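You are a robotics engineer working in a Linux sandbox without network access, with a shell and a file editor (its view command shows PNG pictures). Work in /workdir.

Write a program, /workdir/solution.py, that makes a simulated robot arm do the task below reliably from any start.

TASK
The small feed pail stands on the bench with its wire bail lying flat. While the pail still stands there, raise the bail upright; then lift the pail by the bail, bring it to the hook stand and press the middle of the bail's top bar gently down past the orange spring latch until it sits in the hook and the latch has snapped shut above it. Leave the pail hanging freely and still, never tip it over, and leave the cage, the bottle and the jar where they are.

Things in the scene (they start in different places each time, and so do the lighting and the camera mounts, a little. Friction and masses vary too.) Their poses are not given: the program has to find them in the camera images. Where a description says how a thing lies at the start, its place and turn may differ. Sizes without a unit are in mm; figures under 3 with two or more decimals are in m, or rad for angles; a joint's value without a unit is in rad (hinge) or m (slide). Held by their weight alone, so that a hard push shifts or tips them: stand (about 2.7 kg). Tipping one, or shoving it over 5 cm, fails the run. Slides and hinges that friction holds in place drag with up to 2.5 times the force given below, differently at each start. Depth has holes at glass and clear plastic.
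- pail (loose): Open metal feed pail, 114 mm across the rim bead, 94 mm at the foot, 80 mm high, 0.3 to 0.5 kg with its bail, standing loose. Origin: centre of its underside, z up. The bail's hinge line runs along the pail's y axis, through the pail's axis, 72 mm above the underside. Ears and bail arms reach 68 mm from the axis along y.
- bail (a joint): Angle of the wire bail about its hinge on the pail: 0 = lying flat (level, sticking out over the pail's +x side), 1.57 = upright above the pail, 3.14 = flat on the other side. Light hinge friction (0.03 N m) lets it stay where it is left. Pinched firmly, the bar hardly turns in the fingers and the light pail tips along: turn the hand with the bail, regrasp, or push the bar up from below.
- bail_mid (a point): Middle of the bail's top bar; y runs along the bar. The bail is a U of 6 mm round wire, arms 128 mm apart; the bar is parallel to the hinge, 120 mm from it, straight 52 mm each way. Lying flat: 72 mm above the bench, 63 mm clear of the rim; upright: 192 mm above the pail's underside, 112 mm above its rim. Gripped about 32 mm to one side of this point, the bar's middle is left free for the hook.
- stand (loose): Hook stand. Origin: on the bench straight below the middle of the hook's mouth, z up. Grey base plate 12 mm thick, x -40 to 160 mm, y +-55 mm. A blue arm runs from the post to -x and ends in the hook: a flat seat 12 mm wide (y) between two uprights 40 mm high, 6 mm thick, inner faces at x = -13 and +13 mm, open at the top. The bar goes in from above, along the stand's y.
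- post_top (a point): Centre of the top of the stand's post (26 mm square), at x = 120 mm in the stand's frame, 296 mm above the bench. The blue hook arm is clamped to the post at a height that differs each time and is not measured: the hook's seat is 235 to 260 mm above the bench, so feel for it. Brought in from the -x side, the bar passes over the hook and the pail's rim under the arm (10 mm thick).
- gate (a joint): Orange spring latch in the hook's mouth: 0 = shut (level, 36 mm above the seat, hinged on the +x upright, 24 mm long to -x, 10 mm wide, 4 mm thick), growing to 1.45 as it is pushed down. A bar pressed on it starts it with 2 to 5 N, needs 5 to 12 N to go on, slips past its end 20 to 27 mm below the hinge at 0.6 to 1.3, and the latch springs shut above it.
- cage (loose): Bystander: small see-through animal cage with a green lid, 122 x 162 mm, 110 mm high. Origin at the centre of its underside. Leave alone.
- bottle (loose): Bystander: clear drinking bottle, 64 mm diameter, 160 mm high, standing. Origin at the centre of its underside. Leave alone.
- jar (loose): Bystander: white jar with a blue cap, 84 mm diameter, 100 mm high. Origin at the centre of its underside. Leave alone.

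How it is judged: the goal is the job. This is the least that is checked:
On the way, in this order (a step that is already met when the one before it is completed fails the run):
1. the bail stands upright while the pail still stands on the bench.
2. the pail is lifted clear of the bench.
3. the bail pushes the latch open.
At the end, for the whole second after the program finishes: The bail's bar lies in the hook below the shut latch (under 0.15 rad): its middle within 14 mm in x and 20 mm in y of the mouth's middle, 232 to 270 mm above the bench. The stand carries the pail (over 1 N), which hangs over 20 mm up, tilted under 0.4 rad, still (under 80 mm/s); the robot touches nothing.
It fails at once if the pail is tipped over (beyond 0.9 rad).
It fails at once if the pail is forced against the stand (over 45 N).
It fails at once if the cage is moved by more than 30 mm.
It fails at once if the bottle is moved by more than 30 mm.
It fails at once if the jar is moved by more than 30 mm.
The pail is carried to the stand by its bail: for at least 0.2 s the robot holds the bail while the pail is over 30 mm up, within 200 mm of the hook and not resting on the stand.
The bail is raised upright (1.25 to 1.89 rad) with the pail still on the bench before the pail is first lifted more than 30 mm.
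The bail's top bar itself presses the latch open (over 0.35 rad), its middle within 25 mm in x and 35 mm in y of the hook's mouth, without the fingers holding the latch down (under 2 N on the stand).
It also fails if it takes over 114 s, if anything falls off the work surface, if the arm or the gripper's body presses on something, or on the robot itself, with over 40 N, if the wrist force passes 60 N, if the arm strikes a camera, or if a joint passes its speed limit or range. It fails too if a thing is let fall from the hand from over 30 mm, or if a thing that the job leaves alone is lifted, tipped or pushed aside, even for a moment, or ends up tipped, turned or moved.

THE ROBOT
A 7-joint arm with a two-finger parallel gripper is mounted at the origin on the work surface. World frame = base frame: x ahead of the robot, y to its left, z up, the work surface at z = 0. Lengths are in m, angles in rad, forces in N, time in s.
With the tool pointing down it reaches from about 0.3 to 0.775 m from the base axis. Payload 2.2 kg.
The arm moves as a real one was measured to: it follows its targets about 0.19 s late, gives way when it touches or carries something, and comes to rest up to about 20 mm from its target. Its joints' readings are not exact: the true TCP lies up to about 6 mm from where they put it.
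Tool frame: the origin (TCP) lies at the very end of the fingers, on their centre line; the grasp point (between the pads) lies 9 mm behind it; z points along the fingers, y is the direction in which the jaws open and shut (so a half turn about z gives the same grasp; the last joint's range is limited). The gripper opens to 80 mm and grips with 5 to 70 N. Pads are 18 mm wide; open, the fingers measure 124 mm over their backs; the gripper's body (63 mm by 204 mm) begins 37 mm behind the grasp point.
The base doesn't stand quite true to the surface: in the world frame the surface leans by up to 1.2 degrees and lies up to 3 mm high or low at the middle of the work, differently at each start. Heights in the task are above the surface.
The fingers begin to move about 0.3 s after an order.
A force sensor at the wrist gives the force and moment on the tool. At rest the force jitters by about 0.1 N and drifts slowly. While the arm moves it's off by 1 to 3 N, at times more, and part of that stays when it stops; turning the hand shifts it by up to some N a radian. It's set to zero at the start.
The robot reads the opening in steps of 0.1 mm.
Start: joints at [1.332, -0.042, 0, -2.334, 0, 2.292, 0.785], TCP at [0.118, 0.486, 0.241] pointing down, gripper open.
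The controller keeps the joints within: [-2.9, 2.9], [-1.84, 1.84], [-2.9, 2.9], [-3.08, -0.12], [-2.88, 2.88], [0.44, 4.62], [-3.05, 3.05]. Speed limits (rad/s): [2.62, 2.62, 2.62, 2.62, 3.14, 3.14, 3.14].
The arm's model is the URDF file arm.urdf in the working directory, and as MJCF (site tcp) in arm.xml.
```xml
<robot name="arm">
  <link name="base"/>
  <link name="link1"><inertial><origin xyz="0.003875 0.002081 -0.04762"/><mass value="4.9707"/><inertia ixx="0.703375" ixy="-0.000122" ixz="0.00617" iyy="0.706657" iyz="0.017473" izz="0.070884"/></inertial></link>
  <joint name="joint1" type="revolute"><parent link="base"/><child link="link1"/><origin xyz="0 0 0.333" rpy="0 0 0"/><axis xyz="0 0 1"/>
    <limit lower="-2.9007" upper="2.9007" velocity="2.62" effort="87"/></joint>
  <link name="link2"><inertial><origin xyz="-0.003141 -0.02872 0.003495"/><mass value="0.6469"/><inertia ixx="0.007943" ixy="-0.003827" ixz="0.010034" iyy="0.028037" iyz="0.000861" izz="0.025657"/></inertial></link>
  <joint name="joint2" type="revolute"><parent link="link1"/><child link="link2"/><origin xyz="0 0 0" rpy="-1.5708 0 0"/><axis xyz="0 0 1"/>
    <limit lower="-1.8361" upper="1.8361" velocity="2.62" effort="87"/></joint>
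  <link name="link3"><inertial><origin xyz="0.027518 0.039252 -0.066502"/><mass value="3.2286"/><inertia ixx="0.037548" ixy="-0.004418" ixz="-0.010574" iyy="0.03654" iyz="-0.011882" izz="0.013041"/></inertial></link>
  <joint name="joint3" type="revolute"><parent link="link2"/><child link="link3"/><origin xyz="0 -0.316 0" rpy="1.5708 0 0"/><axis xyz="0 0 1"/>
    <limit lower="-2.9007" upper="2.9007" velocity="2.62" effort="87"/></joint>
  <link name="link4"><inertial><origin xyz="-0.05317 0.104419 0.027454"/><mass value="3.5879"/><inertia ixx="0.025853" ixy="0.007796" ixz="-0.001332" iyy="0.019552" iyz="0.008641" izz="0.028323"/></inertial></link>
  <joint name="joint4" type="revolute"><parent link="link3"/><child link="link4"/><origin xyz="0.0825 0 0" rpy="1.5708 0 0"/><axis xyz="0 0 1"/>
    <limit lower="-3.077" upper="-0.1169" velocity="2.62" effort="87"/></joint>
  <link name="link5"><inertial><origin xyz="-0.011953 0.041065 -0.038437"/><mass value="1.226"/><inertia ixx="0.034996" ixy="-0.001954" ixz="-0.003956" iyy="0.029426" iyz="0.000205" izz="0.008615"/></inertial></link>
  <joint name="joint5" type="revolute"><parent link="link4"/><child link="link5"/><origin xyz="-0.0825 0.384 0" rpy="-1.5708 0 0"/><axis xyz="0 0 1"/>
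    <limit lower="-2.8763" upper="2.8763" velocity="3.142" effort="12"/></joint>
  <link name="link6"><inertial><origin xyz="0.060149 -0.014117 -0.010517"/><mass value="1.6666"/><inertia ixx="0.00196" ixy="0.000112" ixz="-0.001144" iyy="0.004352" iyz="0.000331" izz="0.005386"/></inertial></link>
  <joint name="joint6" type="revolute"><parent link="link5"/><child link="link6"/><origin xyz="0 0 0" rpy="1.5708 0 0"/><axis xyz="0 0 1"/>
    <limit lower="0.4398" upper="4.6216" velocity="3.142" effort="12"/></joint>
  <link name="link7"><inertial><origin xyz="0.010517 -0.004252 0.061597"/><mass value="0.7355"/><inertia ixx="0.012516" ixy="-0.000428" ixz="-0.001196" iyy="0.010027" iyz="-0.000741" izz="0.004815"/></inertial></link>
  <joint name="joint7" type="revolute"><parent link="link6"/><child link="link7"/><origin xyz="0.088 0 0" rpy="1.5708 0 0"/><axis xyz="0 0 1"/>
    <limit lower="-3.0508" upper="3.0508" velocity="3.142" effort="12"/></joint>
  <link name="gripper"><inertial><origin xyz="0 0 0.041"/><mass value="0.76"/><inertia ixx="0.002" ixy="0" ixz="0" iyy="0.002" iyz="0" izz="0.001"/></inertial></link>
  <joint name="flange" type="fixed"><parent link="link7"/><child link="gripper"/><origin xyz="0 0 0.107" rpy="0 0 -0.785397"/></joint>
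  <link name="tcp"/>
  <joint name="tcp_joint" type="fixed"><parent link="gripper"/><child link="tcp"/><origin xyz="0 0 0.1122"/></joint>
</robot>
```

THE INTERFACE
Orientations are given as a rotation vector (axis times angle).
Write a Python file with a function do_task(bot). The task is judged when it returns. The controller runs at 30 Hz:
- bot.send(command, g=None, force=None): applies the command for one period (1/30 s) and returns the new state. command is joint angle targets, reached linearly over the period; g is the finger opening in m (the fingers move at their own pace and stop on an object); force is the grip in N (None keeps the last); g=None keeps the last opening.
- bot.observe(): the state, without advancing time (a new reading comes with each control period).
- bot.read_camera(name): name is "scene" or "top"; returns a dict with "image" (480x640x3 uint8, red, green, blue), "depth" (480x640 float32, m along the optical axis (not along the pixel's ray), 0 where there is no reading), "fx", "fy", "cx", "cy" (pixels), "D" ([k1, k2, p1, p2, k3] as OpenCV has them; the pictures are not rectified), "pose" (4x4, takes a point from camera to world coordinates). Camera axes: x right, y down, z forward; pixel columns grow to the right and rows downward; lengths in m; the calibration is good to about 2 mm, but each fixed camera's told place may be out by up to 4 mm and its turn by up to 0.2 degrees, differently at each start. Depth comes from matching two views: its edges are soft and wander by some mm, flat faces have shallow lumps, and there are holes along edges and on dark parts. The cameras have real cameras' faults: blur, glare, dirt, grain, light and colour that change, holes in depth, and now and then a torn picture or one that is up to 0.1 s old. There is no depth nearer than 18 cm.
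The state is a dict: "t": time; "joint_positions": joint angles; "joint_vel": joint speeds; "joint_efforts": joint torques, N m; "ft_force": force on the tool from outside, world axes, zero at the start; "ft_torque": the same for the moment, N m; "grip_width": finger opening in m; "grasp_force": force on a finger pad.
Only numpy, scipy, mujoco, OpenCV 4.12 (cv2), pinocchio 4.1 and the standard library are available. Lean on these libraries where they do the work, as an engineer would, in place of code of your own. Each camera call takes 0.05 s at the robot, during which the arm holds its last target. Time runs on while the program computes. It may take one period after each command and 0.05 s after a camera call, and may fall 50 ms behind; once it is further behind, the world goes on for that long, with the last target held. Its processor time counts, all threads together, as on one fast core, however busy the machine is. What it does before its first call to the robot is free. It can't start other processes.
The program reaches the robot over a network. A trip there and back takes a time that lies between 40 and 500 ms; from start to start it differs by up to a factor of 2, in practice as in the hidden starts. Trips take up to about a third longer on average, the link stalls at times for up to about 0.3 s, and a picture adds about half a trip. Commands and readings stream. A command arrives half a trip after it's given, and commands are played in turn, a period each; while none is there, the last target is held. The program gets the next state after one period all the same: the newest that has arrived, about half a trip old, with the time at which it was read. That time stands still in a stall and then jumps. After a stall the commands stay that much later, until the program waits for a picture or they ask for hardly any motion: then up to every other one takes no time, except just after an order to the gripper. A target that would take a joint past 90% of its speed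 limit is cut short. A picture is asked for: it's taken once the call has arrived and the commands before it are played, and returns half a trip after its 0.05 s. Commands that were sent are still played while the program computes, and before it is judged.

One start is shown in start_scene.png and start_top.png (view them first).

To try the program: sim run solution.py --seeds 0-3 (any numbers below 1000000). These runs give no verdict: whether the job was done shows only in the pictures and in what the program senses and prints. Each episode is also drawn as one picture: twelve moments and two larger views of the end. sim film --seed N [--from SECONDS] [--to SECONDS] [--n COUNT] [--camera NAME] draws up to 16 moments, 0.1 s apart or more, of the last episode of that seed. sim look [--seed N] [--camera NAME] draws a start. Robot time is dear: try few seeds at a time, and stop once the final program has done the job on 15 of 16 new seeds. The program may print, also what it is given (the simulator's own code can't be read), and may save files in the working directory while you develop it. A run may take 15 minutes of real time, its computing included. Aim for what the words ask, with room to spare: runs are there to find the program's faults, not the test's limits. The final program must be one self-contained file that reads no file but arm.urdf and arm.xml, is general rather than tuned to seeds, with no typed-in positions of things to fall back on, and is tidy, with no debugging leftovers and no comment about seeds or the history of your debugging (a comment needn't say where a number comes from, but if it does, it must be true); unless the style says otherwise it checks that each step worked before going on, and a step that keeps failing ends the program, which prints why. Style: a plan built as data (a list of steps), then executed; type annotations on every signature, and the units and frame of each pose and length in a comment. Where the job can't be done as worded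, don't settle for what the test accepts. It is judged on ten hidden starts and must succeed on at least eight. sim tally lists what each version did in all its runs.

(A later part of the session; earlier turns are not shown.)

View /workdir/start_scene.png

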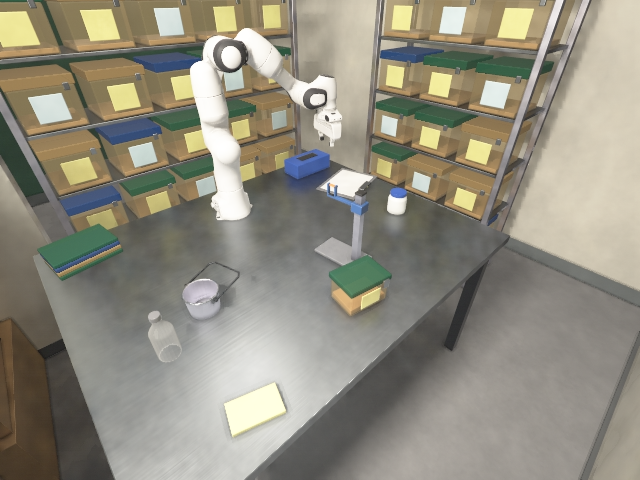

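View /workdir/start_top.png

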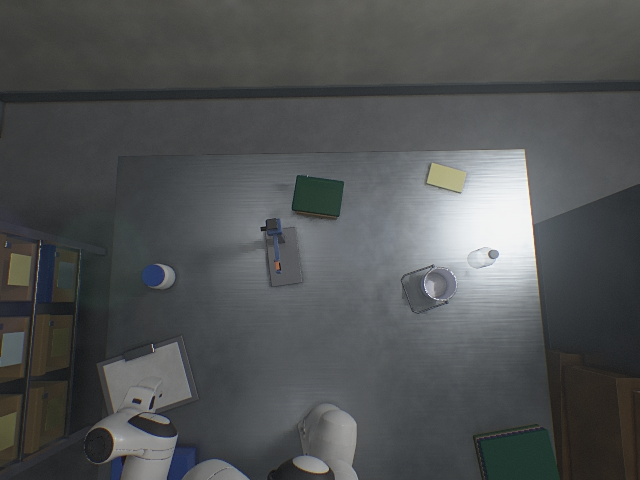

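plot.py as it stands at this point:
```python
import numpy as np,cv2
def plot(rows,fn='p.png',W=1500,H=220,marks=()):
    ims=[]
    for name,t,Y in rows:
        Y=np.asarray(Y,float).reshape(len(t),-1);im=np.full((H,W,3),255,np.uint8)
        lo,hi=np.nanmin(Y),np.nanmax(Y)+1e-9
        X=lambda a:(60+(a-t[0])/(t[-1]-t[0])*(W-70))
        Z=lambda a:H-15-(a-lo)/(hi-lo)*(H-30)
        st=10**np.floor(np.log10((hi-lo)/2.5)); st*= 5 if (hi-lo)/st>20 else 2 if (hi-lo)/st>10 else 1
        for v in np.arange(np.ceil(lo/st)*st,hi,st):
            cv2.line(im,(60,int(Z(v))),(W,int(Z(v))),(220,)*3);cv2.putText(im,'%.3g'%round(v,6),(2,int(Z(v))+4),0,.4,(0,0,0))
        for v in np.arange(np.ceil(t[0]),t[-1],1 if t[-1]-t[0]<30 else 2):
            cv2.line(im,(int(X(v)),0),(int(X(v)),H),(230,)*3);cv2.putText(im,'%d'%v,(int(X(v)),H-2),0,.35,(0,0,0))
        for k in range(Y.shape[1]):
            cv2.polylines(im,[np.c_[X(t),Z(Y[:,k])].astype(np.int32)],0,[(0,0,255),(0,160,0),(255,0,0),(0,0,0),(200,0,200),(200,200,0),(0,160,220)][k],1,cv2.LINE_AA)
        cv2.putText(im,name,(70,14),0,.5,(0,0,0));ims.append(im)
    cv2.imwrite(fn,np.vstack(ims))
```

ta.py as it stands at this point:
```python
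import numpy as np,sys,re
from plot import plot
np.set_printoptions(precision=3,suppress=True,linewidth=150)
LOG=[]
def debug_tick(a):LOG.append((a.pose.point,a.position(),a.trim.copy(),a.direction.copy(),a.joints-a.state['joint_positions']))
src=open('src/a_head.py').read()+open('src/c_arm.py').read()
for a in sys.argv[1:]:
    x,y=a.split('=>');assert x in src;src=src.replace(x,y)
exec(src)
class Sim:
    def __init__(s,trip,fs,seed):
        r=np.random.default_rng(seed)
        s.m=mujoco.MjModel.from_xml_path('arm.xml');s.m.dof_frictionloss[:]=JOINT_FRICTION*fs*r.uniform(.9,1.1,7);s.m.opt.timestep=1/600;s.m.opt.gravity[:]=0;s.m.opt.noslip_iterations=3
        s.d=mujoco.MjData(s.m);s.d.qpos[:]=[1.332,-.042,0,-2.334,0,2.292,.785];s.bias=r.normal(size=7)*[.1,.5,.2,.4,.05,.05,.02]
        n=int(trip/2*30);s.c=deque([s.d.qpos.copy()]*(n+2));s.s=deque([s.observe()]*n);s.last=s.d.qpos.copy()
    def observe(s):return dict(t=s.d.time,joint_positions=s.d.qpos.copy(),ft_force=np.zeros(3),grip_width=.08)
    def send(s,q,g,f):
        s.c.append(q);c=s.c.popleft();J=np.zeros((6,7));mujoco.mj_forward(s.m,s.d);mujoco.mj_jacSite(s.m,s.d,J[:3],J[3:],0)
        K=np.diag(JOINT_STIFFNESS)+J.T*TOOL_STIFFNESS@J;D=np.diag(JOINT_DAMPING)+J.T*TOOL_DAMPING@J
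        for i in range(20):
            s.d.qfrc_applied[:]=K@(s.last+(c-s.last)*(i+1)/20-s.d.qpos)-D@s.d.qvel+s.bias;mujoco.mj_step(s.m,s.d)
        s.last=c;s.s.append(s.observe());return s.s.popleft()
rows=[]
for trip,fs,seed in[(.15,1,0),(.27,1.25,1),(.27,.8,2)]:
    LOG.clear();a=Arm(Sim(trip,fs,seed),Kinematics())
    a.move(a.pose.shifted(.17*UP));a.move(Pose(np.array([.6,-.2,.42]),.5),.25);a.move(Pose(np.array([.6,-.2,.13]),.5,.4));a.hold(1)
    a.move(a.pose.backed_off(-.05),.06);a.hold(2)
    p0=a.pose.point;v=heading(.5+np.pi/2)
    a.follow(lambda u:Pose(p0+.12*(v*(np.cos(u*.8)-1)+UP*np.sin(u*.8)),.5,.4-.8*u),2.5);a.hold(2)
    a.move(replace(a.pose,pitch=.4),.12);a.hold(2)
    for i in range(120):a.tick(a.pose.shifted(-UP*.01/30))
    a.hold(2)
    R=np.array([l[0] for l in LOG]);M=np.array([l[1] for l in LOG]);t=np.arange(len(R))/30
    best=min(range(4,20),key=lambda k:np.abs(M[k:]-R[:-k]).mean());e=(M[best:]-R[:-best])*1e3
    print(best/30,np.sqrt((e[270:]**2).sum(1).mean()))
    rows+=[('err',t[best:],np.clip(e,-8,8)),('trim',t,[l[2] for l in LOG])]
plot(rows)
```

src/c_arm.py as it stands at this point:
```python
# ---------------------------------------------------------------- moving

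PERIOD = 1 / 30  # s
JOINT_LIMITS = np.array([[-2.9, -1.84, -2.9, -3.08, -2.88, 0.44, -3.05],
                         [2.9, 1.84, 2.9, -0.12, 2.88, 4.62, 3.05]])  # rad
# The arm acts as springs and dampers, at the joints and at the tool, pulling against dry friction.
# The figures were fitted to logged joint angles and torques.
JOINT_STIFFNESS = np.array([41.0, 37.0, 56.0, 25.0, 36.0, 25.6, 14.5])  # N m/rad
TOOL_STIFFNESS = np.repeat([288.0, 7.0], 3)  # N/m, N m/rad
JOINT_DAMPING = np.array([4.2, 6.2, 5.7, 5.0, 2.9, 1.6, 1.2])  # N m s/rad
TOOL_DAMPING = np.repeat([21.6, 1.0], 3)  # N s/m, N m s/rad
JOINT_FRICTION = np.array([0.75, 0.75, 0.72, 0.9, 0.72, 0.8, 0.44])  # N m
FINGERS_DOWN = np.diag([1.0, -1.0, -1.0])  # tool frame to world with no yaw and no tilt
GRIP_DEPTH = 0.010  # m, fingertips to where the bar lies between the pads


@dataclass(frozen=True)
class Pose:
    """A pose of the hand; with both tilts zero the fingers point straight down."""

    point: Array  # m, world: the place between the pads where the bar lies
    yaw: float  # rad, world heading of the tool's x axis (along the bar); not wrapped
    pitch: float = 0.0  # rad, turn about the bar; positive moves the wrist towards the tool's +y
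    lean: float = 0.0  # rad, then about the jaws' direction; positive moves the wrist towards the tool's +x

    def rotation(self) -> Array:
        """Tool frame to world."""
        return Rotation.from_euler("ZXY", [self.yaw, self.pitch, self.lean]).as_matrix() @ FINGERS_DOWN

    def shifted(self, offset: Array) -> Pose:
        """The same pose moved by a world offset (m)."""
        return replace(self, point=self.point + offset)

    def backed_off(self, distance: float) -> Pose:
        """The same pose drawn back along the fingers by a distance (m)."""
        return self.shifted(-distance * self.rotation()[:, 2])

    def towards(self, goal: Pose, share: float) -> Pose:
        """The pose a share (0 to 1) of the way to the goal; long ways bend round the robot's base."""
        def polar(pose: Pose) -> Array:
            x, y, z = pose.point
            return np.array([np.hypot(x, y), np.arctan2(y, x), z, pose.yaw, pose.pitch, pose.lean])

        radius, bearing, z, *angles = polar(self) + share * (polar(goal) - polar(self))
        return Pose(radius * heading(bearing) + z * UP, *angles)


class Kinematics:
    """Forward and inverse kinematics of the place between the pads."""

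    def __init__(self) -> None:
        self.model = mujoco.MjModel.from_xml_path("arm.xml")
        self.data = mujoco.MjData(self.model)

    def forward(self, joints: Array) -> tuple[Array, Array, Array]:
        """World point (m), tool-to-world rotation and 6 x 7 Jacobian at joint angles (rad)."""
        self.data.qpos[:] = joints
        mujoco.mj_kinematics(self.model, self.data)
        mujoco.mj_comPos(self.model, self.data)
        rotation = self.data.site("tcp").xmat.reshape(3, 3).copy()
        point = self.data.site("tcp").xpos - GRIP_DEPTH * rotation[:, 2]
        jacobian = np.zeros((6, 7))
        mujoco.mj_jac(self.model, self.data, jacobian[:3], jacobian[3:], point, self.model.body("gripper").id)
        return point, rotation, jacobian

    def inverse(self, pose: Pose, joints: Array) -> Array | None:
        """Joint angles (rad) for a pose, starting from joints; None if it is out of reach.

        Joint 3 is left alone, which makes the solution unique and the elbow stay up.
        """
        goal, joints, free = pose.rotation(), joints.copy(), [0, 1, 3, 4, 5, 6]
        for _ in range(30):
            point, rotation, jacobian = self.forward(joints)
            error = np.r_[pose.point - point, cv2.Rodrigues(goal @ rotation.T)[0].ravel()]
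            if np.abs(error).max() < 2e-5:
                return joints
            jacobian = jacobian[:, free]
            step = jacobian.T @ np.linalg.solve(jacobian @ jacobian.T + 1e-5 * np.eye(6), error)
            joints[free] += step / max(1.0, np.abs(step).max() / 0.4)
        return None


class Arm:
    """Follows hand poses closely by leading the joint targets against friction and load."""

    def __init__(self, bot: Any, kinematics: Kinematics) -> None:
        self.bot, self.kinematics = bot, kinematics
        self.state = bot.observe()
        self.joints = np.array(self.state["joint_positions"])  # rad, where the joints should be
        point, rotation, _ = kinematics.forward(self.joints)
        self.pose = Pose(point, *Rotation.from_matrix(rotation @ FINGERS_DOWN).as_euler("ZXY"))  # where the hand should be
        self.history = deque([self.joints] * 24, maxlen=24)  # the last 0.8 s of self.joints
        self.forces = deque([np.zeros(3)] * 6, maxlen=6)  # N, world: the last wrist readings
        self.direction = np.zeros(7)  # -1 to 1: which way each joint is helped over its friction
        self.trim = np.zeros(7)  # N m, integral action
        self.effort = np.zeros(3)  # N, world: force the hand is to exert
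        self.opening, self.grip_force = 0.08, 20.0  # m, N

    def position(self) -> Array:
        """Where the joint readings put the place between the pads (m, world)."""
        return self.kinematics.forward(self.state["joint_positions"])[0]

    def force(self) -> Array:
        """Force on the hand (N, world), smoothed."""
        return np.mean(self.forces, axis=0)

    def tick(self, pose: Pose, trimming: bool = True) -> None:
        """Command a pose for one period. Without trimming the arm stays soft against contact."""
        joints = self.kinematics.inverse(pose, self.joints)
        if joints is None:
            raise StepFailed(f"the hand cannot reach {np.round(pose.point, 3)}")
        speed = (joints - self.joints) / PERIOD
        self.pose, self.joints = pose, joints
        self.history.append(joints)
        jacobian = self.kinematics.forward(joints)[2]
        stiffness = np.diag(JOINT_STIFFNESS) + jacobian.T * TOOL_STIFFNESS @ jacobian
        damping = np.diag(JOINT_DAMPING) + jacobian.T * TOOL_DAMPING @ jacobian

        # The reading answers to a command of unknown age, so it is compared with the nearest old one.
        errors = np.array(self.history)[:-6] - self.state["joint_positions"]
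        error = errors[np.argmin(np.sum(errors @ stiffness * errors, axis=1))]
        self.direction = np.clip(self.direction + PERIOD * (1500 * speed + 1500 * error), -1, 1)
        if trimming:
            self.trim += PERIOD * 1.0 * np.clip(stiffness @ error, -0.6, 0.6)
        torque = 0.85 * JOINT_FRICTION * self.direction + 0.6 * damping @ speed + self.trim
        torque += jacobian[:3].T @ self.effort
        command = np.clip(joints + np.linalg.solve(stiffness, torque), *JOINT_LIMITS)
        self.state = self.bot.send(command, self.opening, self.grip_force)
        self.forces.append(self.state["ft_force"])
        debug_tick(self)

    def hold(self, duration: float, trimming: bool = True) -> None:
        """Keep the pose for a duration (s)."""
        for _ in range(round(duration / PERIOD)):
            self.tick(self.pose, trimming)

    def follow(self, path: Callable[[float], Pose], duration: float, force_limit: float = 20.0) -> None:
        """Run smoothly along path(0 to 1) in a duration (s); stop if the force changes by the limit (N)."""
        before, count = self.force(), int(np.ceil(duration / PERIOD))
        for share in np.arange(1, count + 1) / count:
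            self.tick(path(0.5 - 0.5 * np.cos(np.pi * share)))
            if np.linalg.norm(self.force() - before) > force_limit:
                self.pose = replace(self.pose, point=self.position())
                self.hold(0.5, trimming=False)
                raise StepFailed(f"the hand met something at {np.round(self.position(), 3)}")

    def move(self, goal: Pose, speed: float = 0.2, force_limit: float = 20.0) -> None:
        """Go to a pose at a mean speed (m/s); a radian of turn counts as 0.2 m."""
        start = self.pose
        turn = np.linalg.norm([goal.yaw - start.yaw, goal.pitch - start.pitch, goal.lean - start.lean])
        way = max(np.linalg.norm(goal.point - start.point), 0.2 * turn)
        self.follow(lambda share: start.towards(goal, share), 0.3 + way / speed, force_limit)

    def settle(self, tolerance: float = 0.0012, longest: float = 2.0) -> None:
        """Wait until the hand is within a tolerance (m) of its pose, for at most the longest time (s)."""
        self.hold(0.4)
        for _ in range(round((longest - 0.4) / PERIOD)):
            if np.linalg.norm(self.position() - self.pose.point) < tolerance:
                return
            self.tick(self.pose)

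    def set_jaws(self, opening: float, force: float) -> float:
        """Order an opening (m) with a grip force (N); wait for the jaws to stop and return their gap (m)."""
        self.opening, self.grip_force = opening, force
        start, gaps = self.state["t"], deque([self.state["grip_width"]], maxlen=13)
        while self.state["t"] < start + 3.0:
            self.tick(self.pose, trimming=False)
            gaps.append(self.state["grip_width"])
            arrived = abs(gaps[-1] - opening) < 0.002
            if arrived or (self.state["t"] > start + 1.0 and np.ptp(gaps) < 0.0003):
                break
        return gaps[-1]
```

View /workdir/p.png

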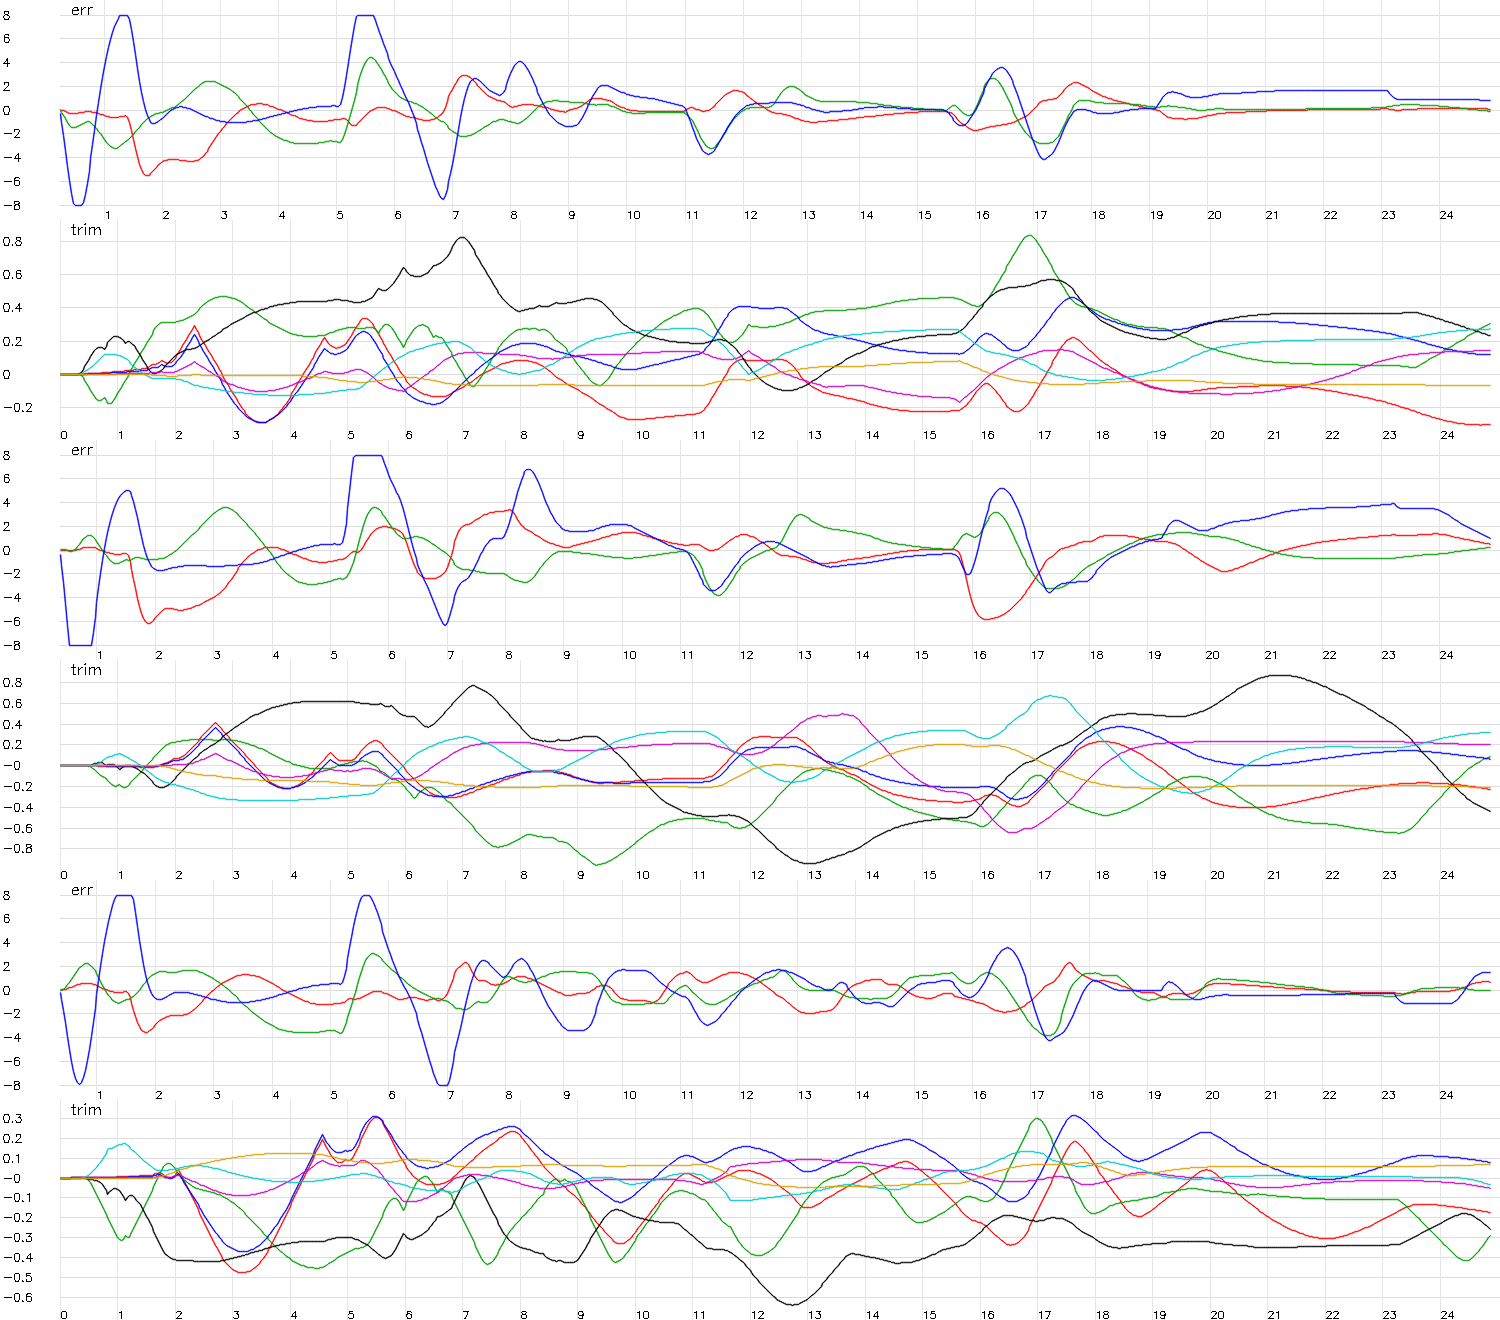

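```bash
cd /workdir; python - <<'E'
s=open('src/c_arm.py').read()
s=s.replace('''    def inverse(self''','''    def inertia(self, joints: Array) -> Array:
        """Joint-space mass matrix (kg m^2) at joint angles (rad)."""
        self.forward(joints)
        mujoco.mj_forward(self.model, self.data)
        matrix = np.zeros((7, 7))
        for row, unit in zip(matrix, np.eye(7)):
            mujoco.mj_mulM(self.model, self.data, row, unit)
        return matrix

    def inverse(self''').replace("        self.forward(joints)\n        mujoco.mj_forward","        self.data.qpos[:] = joints\n        mujoco.mj_forward")
s=s.replace('''        self.history.append(joints)
''','''        self.history.append(joints)
        acceleration = (joints - 2 * self.history[-3] + self.history[-5]) / (2 * PERIOD) ** 2
''')
s=s.replace("torque += jacobian[:3].T @ self.effort","torque += 0.7 * self.kinematics.inertia(joints) @ acceleration + jacobian[:3].T @ self.effort")
open('src/c_arm.py','w').write(s)
E
python ta.py; python ta.py "0.7 * self.kin=>1.0 * self.kin";python ta.py "0.6 * damp=>0.9 * damp" "0.7 * self.kin=>1.0 * self.kin"; python ta.py "PERIOD * 1.0=>PERIOD * 0.6";python ta.py "0.85 * J=>0.95 * J"
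cat > src/d_job.py <<'E'
# ---------------------------------------------------------------- choosing grasps

TRAVEL_HEIGHT = 0.38  # m, world z at which the hand clears the stand and a carried pail the bottle
TRAVEL_RADIUS = 0.58  # m from the base axis: the farthest the hand goes while travelling
STAND_OFF = 0.055  # m, along the fingers: from where a grasp is entered
JAW_GAP = 0.04  # m, opening around the bar
LONGEST_STROKE = 0.85  # rad, how far hand and bail turn in one grasp
CARRY_OFFSET = 0.032  # m, bar's middle to the carrying grasp
CARRY_LEAN = 0.3  # rad, hand leaning away from the bar's middle so that its body clears the hook
# Boxes around the fingers, the gripper's body and the wrist: centres and half sizes (m, tool frame).
HAND_CENTRES = np.array([[0, 0, -0.023], [0, 0, -0.082], [0, 0, -0.22]])
HAND_HALVES = np.array([[0.012, 0.042, 0.023], [0.032, 0.102, 0.036], [0.065, 0.065, 0.11]])


@dataclass(frozen=True)
class Grasp:
    """A hold on the bar in which the hand keeps its angle to the bail."""

    pail: Pail  # as it is when the jaws close
    yaw: float  # rad, world: see Pose
    tilt: float = 0.0  # rad, wrist towards the pail's +x when the jaws close
    side: int = 0  # 0: at the bar's middle; +1 or -1: off-centre, towards the tool's +x or -x

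    def pose(self, turn: float = 0.0) -> Pose:
        """The hand's pose when it has turned the bail up by an angle (rad)."""
        bar = replace(self.pail, bail=self.pail.bail + turn).bar()
        sense = np.sign(np.sin(self.yaw - self.pail.yaw))
        return Pose(bar + self.side * CARRY_OFFSET * heading(self.yaw), self.yaw,
                    sense * (self.tilt - turn), self.side * CARRY_LEAN)

    def at_hook(self, hook: Hook, yaw: float, x: float, y: float, z: float) -> Pose:
        """The hand's pose, at a world yaw (rad), with the bar's middle at a point (m, hook frame)."""
        return Pose(hook.point(x, y, z) + self.side * CARRY_OFFSET * heading(yaw), yaw, 0.0,
                    self.side * CARRY_LEAN)


def bearing(point: Array) -> float:
    """World heading (rad) from the robot's base to a world point (m)."""
    return np.arctan2(point[1], point[0])


def bar_yaws(point: Array, facing: float) -> list[float]:
    """Hand yaws (rad) across a world heading (rad) that joint 7 allows at a world point (m)."""
    middle = bearing(point) + np.pi / 4
    turns = (wrap(facing + across - middle) for across in (np.pi / 2, -np.pi / 2))
    return [middle + turn for turn in turns if abs(turn) < 2.7]


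def overhead(pose: Pose) -> Pose:
    """The upright pose at travel height from which the hand comes down to a pose."""
    radius = min(np.hypot(*pose.point[:2]), TRAVEL_RADIUS)
    return Pose(radius * heading(bearing(pose.point)) + TRAVEL_HEIGHT * UP, pose.yaw)


def room(kinematics: Kinematics, poses: list[Pose], obstacles: Array) -> float:
    """Least gap (m, at most 0.04) between hand and obstacles over the poses; -inf if one is out of reach."""
    gap = 0.04
    start = bearing(poses[0].point)
    joints = np.array([start, 0.3, 0.0, -1.9, 0.0, 2.2, start - poses[0].yaw + np.pi / 4])
    for pose in poses:
        joints = kinematics.inverse(pose, joints)
        if joints is None or joints[3] > -0.75 or np.any(np.abs(JOINT_LIMITS - joints) < 0.12) \
                or np.any(joints != np.clip(joints, *JOINT_LIMITS)):
            return -np.inf
        local = (obstacles - pose.point) @ pose.rotation() - GRIP_DEPTH * UP
        outside = np.maximum(np.abs(local[:, None] - HAND_CENTRES) - HAND_HALVES, 0)
        gap = min(gap, np.linalg.norm(outside, axis=-1).min(initial=gap))
    return gap


# ---------------------------------------------------------------- the job


@dataclass
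class Job:
    """The robot and what is known so far; the steps fill in the rest in turn."""

    arm: Arm
    bench: Bench = field(init=False)
    pail: Pail = field(init=False)
    hook: Hook = field(init=False)  # as the arm is to aim at it
    seen_hook: Hook = field(init=False)  # as the cameras saw it
    obstacles: Array = field(init=False)  # m, world
    carry: Grasp = field(init=False)
    hang_yaw: float = field(init=False)  # rad, world: the hand's yaw at the hook
    aim: float = -0.003  # m, hook frame x at which the bar is pressed on the latch

    def at_hook(self, x: float, y: float, z: float) -> Pose:
        """The hand's pose with the carried bar's middle at a point (m, hook frame)."""
        return self.carry.at_hook(self.hook, self.hang_yaw, x, y, z)

    def views(self) -> list[View]:
        """Fresh pictures from the top and the scene camera."""
        return [View(self.arm.bot, name) for name in ("top", "scene")]


def survey(job: Job) -> None:
    """Find the bench, the pail, the hook and what is in the way."""
    top, side = job.views()
    plane = fit_plane(top)
    heights = height_map(top, plane)
    job.bench = Bench((plane[:2] + fit_plane(side)[:2]) / 2)
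    job.pail = find_pail([top, side], job.bench, find_rim(top, heights, job.bench),
                         np.arange(-np.pi, np.pi, 0.07), np.arange(-0.04, 0.3, 0.04))
    job.hook = job.seen_hook = find_hook(top, side, heights, job.bench)
    job.obstacles = find_obstacles(top, heights, job.bench, job.pail)
    debug(job.pail, job.hook)


def come_down_to(arm: Arm, pose: Pose) -> None:
    """Travel over everything and put the open jaws around the bar at a pose."""
    arm.opening = JAW_GAP
    if arm.pose.point[2] < TRAVEL_HEIGHT - 0.01:
        arm.move(overhead(arm.pose), 0.25)
    arm.move(overhead(pose), 0.3)
    arm.move(pose.backed_off(STAND_OFF), 0.2)
    arm.move(pose, 0.06, force_limit=8.0)


def let_go(arm: Arm) -> None:
    """Open the jaws and draw them clear of the bar."""
    arm.effort = np.zeros(3)
    if arm.set_jaws(JAW_GAP, arm.grip_force) < JAW_GAP / 2:
        raise StepFailed("the jaws did not open")
    arm.move(arm.pose.backed_off(STAND_OFF), 0.08)


def stand_aside(arm: Arm, point: Array) -> None:
    """Take the arm out of the cameras' view of a world point (m)."""
    swing = np.copysign(0.8, point[1])
    arm.move(overhead(arm.pose), 0.22)
    arm.move(Pose(0.42 * heading(bearing(point) + swing) + TRAVEL_HEIGHT * UP, arm.pose.yaw + swing), 0.35)
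    arm.hold(0.2)


def expect_bar(gap: float) -> None:
    """Fail unless the jaws' gap (m) is that of the wire."""
    if not WIRE_RADIUS < gap < 3 * WIRE_RADIUS:
        raise StepFailed(f"the jaws do not hold the bar (gap {gap * 1000:.1f} mm)")


def choose_stroke(job: Job, turn: float, yaws: list[float]) -> Grasp:
    """The roomiest grasp for turning the bail by an angle (rad); among equals the least tilted."""
    def merit(grasp: Grasp) -> float:
        entry = grasp.pose().backed_off(STAND_OFF)
        poses = [overhead(entry).towards(entry, 0.6), entry, grasp.pose(), grasp.pose(turn / 2),
                 grasp.pose(turn), grasp.pose(turn).backed_off(STAND_OFF)]
        twist = abs(grasp.yaw - bearing(entry.point) - np.pi / 4)
        return room(job.arm.kinematics, poses, job.obstacles) - 0.02 * abs(grasp.tilt - turn / 2) - 0.001 * twist

    grasps = [Grasp(job.pail, yaw, tilt) for yaw in yaws for tilt in np.linspace(0, turn, 5)]
    merits = [merit(grasp) for grasp in grasps]
    debug("strokes", np.array(merits))
    if max(merits) == -np.inf:
        raise StepFailed("no grasp for turning the bail is within reach")
    return grasps[np.argmax(merits)]


def raise_bail(job: Job) -> None:
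    """Turn the bail upright in strokes, the hand turning with it and regrasping in between."""
    arm = job.arm
    strokes = int(np.ceil(abs(UPRIGHT - job.pail.bail) / LONGEST_STROKE))
    turn = (UPRIGHT - job.pail.bail) / strokes
    for stroke in range(strokes):
        grasp = choose_stroke(job, turn, [arm.pose.yaw] if stroke else bar_yaws(job.pail.bar(), job.pail.yaw))
        if stroke:
            arm.set_jaws(JAW_GAP, arm.grip_force)
            arm.move(grasp.pose(), 0.11, force_limit=8.0)
        else:
            come_down_to(arm, grasp.pose())
        arm.settle()
        expect_bar(arm.set_jaws(0.0, 20.0))
        arm.follow(lambda share: grasp.pose(share * turn), 0.8 + 2.6 * abs(turn), force_limit=12.0)
        arm.settle()
        expect_bar(arm.state["grip_width"])
        job.pail = replace(job.pail, bail=job.pail.bail + turn)
    look_at_pail(job)
    if abs(job.pail.bail - UPRIGHT) > 0.12:
        raise StepFailed(f"the bail stands at {job.pail.bail:.2f} rad")


def look_at_pail(job: Job) -> None:
    """Let go of the bail, stand aside and measure the pail and its bail again."""
    if job.arm.pose.point[2] < TRAVEL_HEIGHT - 0.01:
        let_go(job.arm)
    stand_aside(job.arm, job.pail.hinge)
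    job.pail = find_pail(job.views(), job.bench, job.pail.hinge[:2],
                         job.pail.yaw + np.arange(-0.3, 0.31, 0.05), np.arange(0, np.pi, 0.06))


def choose_carry(job: Job) -> None:
    """Choose the end of the bar to hold and the hand's yaws at the pail and at the hook."""
    def merit(grasp: Grasp, yaw: float) -> float:
        pick = grasp.pose()
        lifted = pick.shifted((TRAVEL_HEIGHT - pick.point[2]) * UP)
        hanging = [grasp.at_hook(job.hook, yaw, x, 0, z) for x, z in ((-0.13, 0.08), (0, 0.03), (0, -0.04))]
        gaps = (room(job.arm.kinematics, [pick.backed_off(STAND_OFF), pick, lifted], job.obstacles),
                room(job.arm.kinematics, hanging, np.zeros((0, 3))))
        return min(gaps) - 0.002 * (abs(yaw - grasp.yaw) + abs(grasp.yaw - job.arm.pose.yaw))

    options = [(Grasp(job.pail, pick_yaw, side=side), hang_yaw) for side in (1, -1)
               for pick_yaw in bar_yaws(job.pail.hinge, job.pail.yaw)
               for hang_yaw in bar_yaws(job.hook.origin, job.hook.yaw)]
    merits = [merit(*option) for option in options]
    debug("carry", np.array(merits))
    if max(merits) == -np.inf:
        raise StepFailed("no grasp reaches both the pail and the hook")
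    job.carry, job.hang_yaw = options[np.argmax(merits)]


def grasp_bar(job: Job) -> None:
    """Grip the upright bail's bar to one side of its middle."""
    choose_carry(job)
    come_down_to(job.arm, job.carry.pose())
    job.arm.settle()
    expect_bar(job.arm.set_jaws(0.0, 60.0))


def lift_pail(job: Job) -> None:
    """Lift the pail straight up and weigh it."""
    arm = job.arm
    empty, start = arm.force(), arm.pose
    arm.effort = 3.5 * UP
    arm.move(start.shifted((TRAVEL_HEIGHT - start.point[2]) * UP), 0.1)
    arm.hold(0.5)
    expect_bar(arm.state["grip_width"])
    weight = (empty - arm.force())[2]  # N
    debug("weight", weight)
    if weight < 1.2:
        raise StepFailed(f"the hand carries only {weight:.1f} N")


def carry_to_hook(job: Job) -> None:
    """Carry the pail round to the open side of the stand."""
    side = np.sign((job.pail.hinge - job.hook.origin) @ heading(job.hook.yaw + np.pi / 2))
    height = TRAVEL_HEIGHT - job.hook.origin[2]
    job.arm.move(job.at_hook(-0.13, 0.15 * side, height), 0.2)
    job.arm.move(job.at_hook(-0.13, 0.0, 0.03), 0.16)
    expect_bar(job.arm.state["grip_width"])


def back_away(job: Job) -> None:
    """Take the bar back from the hook's near upright."""
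    job.arm.move(job.at_hook(-0.06, 0.0, -0.022), 0.05)


def feel_for_hook(job: Job) -> None:
    """Touch the outside of the hook's near upright with the bar, to learn the mouth's x to a mm."""
    arm, forward = job.arm, heading(job.hook.yaw)
    touch = -UPRIGHT_OUTSIDE - WIRE_RADIUS  # m, hook frame x of the bar at the touch
    arm.move(job.at_hook(touch - 0.02, 0.0, -0.022), 0.09, force_limit=6.0)
    arm.settle()
    free = arm.force()
    for x in np.arange(touch - 0.02, touch + 0.025, 0.01 * PERIOD):
        arm.tick(job.at_hook(x, 0.0, -0.022), trimming=False)
        if (free - arm.force()) @ forward > 1.5:
            error = (arm.position() - job.at_hook(touch, 0.0, 0.0).point) @ forward
            debug("touch", error, x)
            if abs(error) > 0.015:
                raise StepFailed(f"the bar touched something {error * 1000:.0f} mm from the hook")
            job.hook = replace(job.hook, origin=job.hook.point(error, 0, 0))
            arm.move(job.at_hook(touch - 0.01, 0.0, -0.022), 0.06)
            arm.move(job.at_hook(touch - 0.01, 0.0, 0.022), 0.06, force_limit=6.0)
            return
    raise StepFailed("the bar did not touch the hook's upright")


def press_into_hook(job: Job) -> None:
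    """Lower the bar on the latch and push, slowly harder, until it has gone down to the seat."""
    arm = job.arm
    arm.move(job.at_hook(job.aim, 0.0, 0.02), 0.05, force_limit=6.0)
    arm.settle(0.001)
    free, carrying = arm.force(), arm.effort
    lead = 0.008  # m: the pose runs no farther below the hand; beyond that the push grows instead
    latch_z = None  # m, world z of the hand when the bar met the latch
    recent = deque(maxlen=10)  # m, world z of the hand
    try:
        for _ in range(round(14 / PERIOD)):
            z, push = arm.position()[2], (arm.force() - free)[2]
            recent.append(z)
            if latch_z is None and push > 1.2:
                latch_z = z
            travel = 0.0 if latch_z is None else latch_z - z
            if travel > LATCH_TO_SEAT - 0.005 and push > 3.0 and np.ptp(recent) < 0.001:
                debug("seated", travel, push, latch_z - job.at_hook(0, 0, 0.003).point[2], arm.position() - job.at_hook(0,0,0).point)
                return
            if push > 18.0 and np.ptp(recent) < 0.001:
                raise StepFailed(f"the bar stuck {travel * 1000:.0f} mm below its first touch")
            if z < job.at_hook(0.0, 0.0, -LATCH_TO_SEAT - 0.02).point[2]:
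                raise StepFailed("the bar passed the height of the seat")
            held_back = z - arm.pose.point[2] > lead
            arm.effort = arm.effort - held_back * 4.0 * PERIOD * UP
            arm.tick(arm.pose.shifted(-(not held_back) * 0.012 * PERIOD * UP), trimming=False)
        raise StepFailed("the bar did not reach the seat in time")
    finally:
        arm.effort = carrying
        arm.move(replace(arm.pose, point=arm.position()), 0.05, force_limit=np.inf)


def lift_off_latch(job: Job) -> None:
    """Raise the bar from where it stuck and aim farther from the latch's hinge."""
    job.arm.move(job.at_hook(job.aim, 0.0, 0.02), 0.04, force_limit=25.0)
    job.aim -= 0.002


def release_pail(job: Job) -> None:
    """Hand the weight to the hook, let go and withdraw."""
    arm = job.arm
    arm.effort = np.zeros(3)
    arm.hold(0.5, trimming=False)
    let_go(arm)
    stand_aside(arm, job.hook.origin)


def check_hanging(job: Job) -> None:
    """See that the latch is shut and the pail hangs under it."""
    debug_end(job)


@dataclass(frozen=True)
class Step:
    """One step of the plan. The action raises StepFailed unless it senses that it worked."""

    name: str
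    action: Callable[[Job], None]
    tries: int = 1
    recover: Callable[[Job], None] | None = None  # run before another try


PLAN = [
    Step("find the pail and the hook", survey, 3),
    Step("raise the bail", raise_bail, 3, look_at_pail),
    Step("grasp the bar", grasp_bar, 2, look_at_pail),
    Step("lift the pail", lift_pail),
    Step("carry the pail to the stand", carry_to_hook),
    Step("feel for the hook", feel_for_hook, 2, back_away),
    Step("press the bar past the latch", press_into_hook, 2, lift_off_latch),
    Step("release the pail", release_pail),
    Step("check that the pail hangs", check_hanging, 3),
]


def run_step(step: Step, job: Job) -> bool:
    """Try a step until it works or its tries are used up; say why a try failed."""
    for attempt in range(step.tries):
        try:
            if attempt and step.recover:
                step.recover(job)
            step.action(job)
            return True
        except StepFailed as failure:
            print(f"{step.name}, try {attempt + 1} of {step.tries}: {failure}")
    return False


def do_task(bot: Any) -> None:
    """Execute the plan, stopping at a step that keeps failing."""
    job = Job(Arm(bot, Kinematics()))
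    for step in PLAN:
        debug("--", step.name, job.arm.state["t"])
        if not run_step(step, job):
            print(f"Stopped: could not {step.name}.")
            return
    print("The pail hangs in the hook.")
E
cat > src/z_debug.py <<'E'


import pickle
np.set_printoptions(precision=4,suppress=True,linewidth=170,legacy='1.25')
LOG=[];PICS=[]
def debug(*a): print(*[round(float(x),4) if isinstance(x,(float,np.floating)) else x for x in a])
def debug_tick(a): LOG.append((a.state['t'],a.pose.point,a.position(),a.state['ft_force'],a.state['grip_width'],a.effort.copy(),a.trim.copy(),a.state['joint_positions'],a.state['ft_torque']))
def debug_end(job):
    for i in range(3): job.views()
class Spy:
    def __init__(s,b): s.b=b;s.send=b.send;s.observe=b.observe
    def read_camera(s,n):
        f=s.b.read_camera(n);PICS.append((n,s.b.observe()['t'],dict(f,depth=f['depth'].astype(np.float16))));return f
_do=do_task
def do_task(bot):
    try:_do(Spy(bot))
    finally:
        key='%.5f'%PICS[0][2]['pose'][0,3];print('log',key)
        pickle.dump((LOG,PICS),open(f'data/r{key}.pkl','wb'))
E
cat > build.sh <<'E'
cat src/[a-d]_*.py src/z_debug.py > dev.py
cat src/[a-d]_*.py | grep -vE '^\s*debug(_tick|_end)?\(' > solution.py
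E
cat > lg.py <<'E'
import pickle,sys,numpy as np
from plot import plot
L,P=pickle.load(open(f'data/r{sys.argv[1]}.pkl','rb'))
c=lambda i:np.array([l[i] for l in L]);t=c(0)
k=np.ones(len(t),bool) if len(sys.argv)<3 else (t>float(sys.argv[2]))&(t<float(sys.argv[3]))
R,M=c(1),c(2);lag=min(range(5,20),key=lambda n:np.abs(M[n:]-R[:-n]).mean());print('lag',lag/30)
Rl=np.roll(R,lag,0)
plot([('pos',t[k],(M-M[k][-1])[k]*1e3),('err',t[k],np.clip((M-Rl)*1e3,-12,12)[k]),('F',t[k],c(3)[k]),('grip',t[k],np.minimum(c(4)[k]*1e3,12)),('effort/trim',t[k],np.c_[c(5)[:,2]/5,c(6)[:,:6]][k])])
E
sh build.sh; sim run dev.py --seeds 0
```

```text
0.23333333333333334 1.484327856587574
0.36666666666666664 2.2400959252860266
0.36666666666666664 1.2661818861954144
0.23333333333333334 1.2609882985891903
0.36666666666666664 2.170814754708796
0.36666666666666664 1.0949695476833567
0.2 1.044122526608112
0.36666666666666664 1.8436089870353738
0.3333333333333333 1.000684605328165
0.23333333333333334 1.173594015790814
0.36666666666666664 2.2829269496091116
0.36666666666666664 1.123431281132599
0.23333333333333334 0.9958658128300218
0.36666666666666664 2.0110660503400593
0.36666666666666664 1.7931581385931123
seed 0: ran (72.91 s, 0.5 s of it while the program computed)
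  peaks (forces smoothed over 0.04 s; joint_speed as a share of its limit): {'wrist_N': 7.34, 'joint_speed': 0.39}
  printed:
    -- find the pail and the hook 0.0
    rim 0.9122 0.2443
    pail fit [ 0.5328 -0.248   0.521  -0.2442  0.1087  0.0283] 0.5641 0.4449
    latch [0.4943 0.1628 0.3016] [0.4913 0.1593 0.3008] 0.2752 0.3002
    arm 0.2084 [0.1775 0.0008] -0.1436
    Pail(hinge=array([ 0.5293, -0.2469,  0.0687]), yaw=0.10873204718293217, bail=0.02827963201055328) Hook(origin=array([0.4932, 0.1616, 0.2998]), yaw=0.17750007689679495)
    -- raise the bail 0.0
    strokes [0.031  0.0349 0.0388   -inf   -inf 0.0304 0.0342 0.0381   -inf   -inf]
    strokes [0.031  0.0349 0.0387   -inf   -inf]
    pail fit [ 0.5256 -0.2433  0.5108 -0.2405  0.1137  1.516 ] 0.5593 0.4837
    -- grasp the bar 31.8917
    carry [0.0383 0.0322 0.0289 0.0352 0.0383 0.0322 0.0289 0.0352]
    -- lift the pail 39.5917
    weight 4.3247
    -- carry the pail to the stand 42.325
    -- feel for the hook 45.3
    touch 0.0038 -0.0137
    -- press the bar past the latch 51.6667
    seated 0.0386 3.1234 -0.0079 [-0.0047 -0.0021 -0.0435]
    -- release the pail 61.3
    -- check that the pail hangs 65.9333
    The pail hangs in the hook.
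    log 0.37838
seed 0 drawn, picture: /workdir/pics/film_10_0.png
1 run
```

View /workdir/pics/film_10_0.png

```bash
cd /workdir; python lg.py 0.37838 8 68
```

View /workdir/p.png

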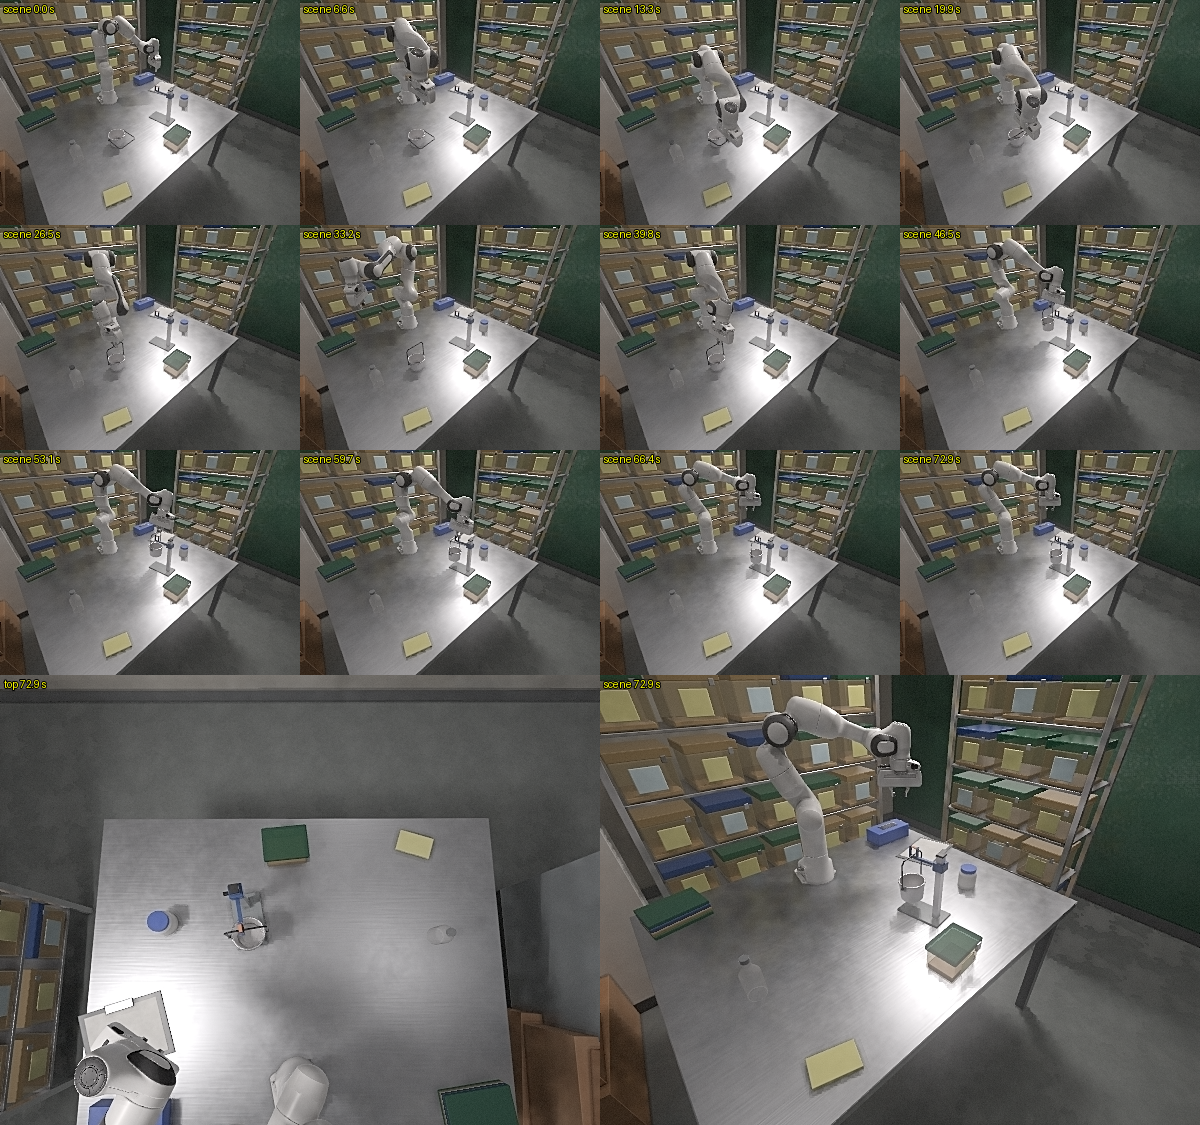

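```text
lag 0.3
```

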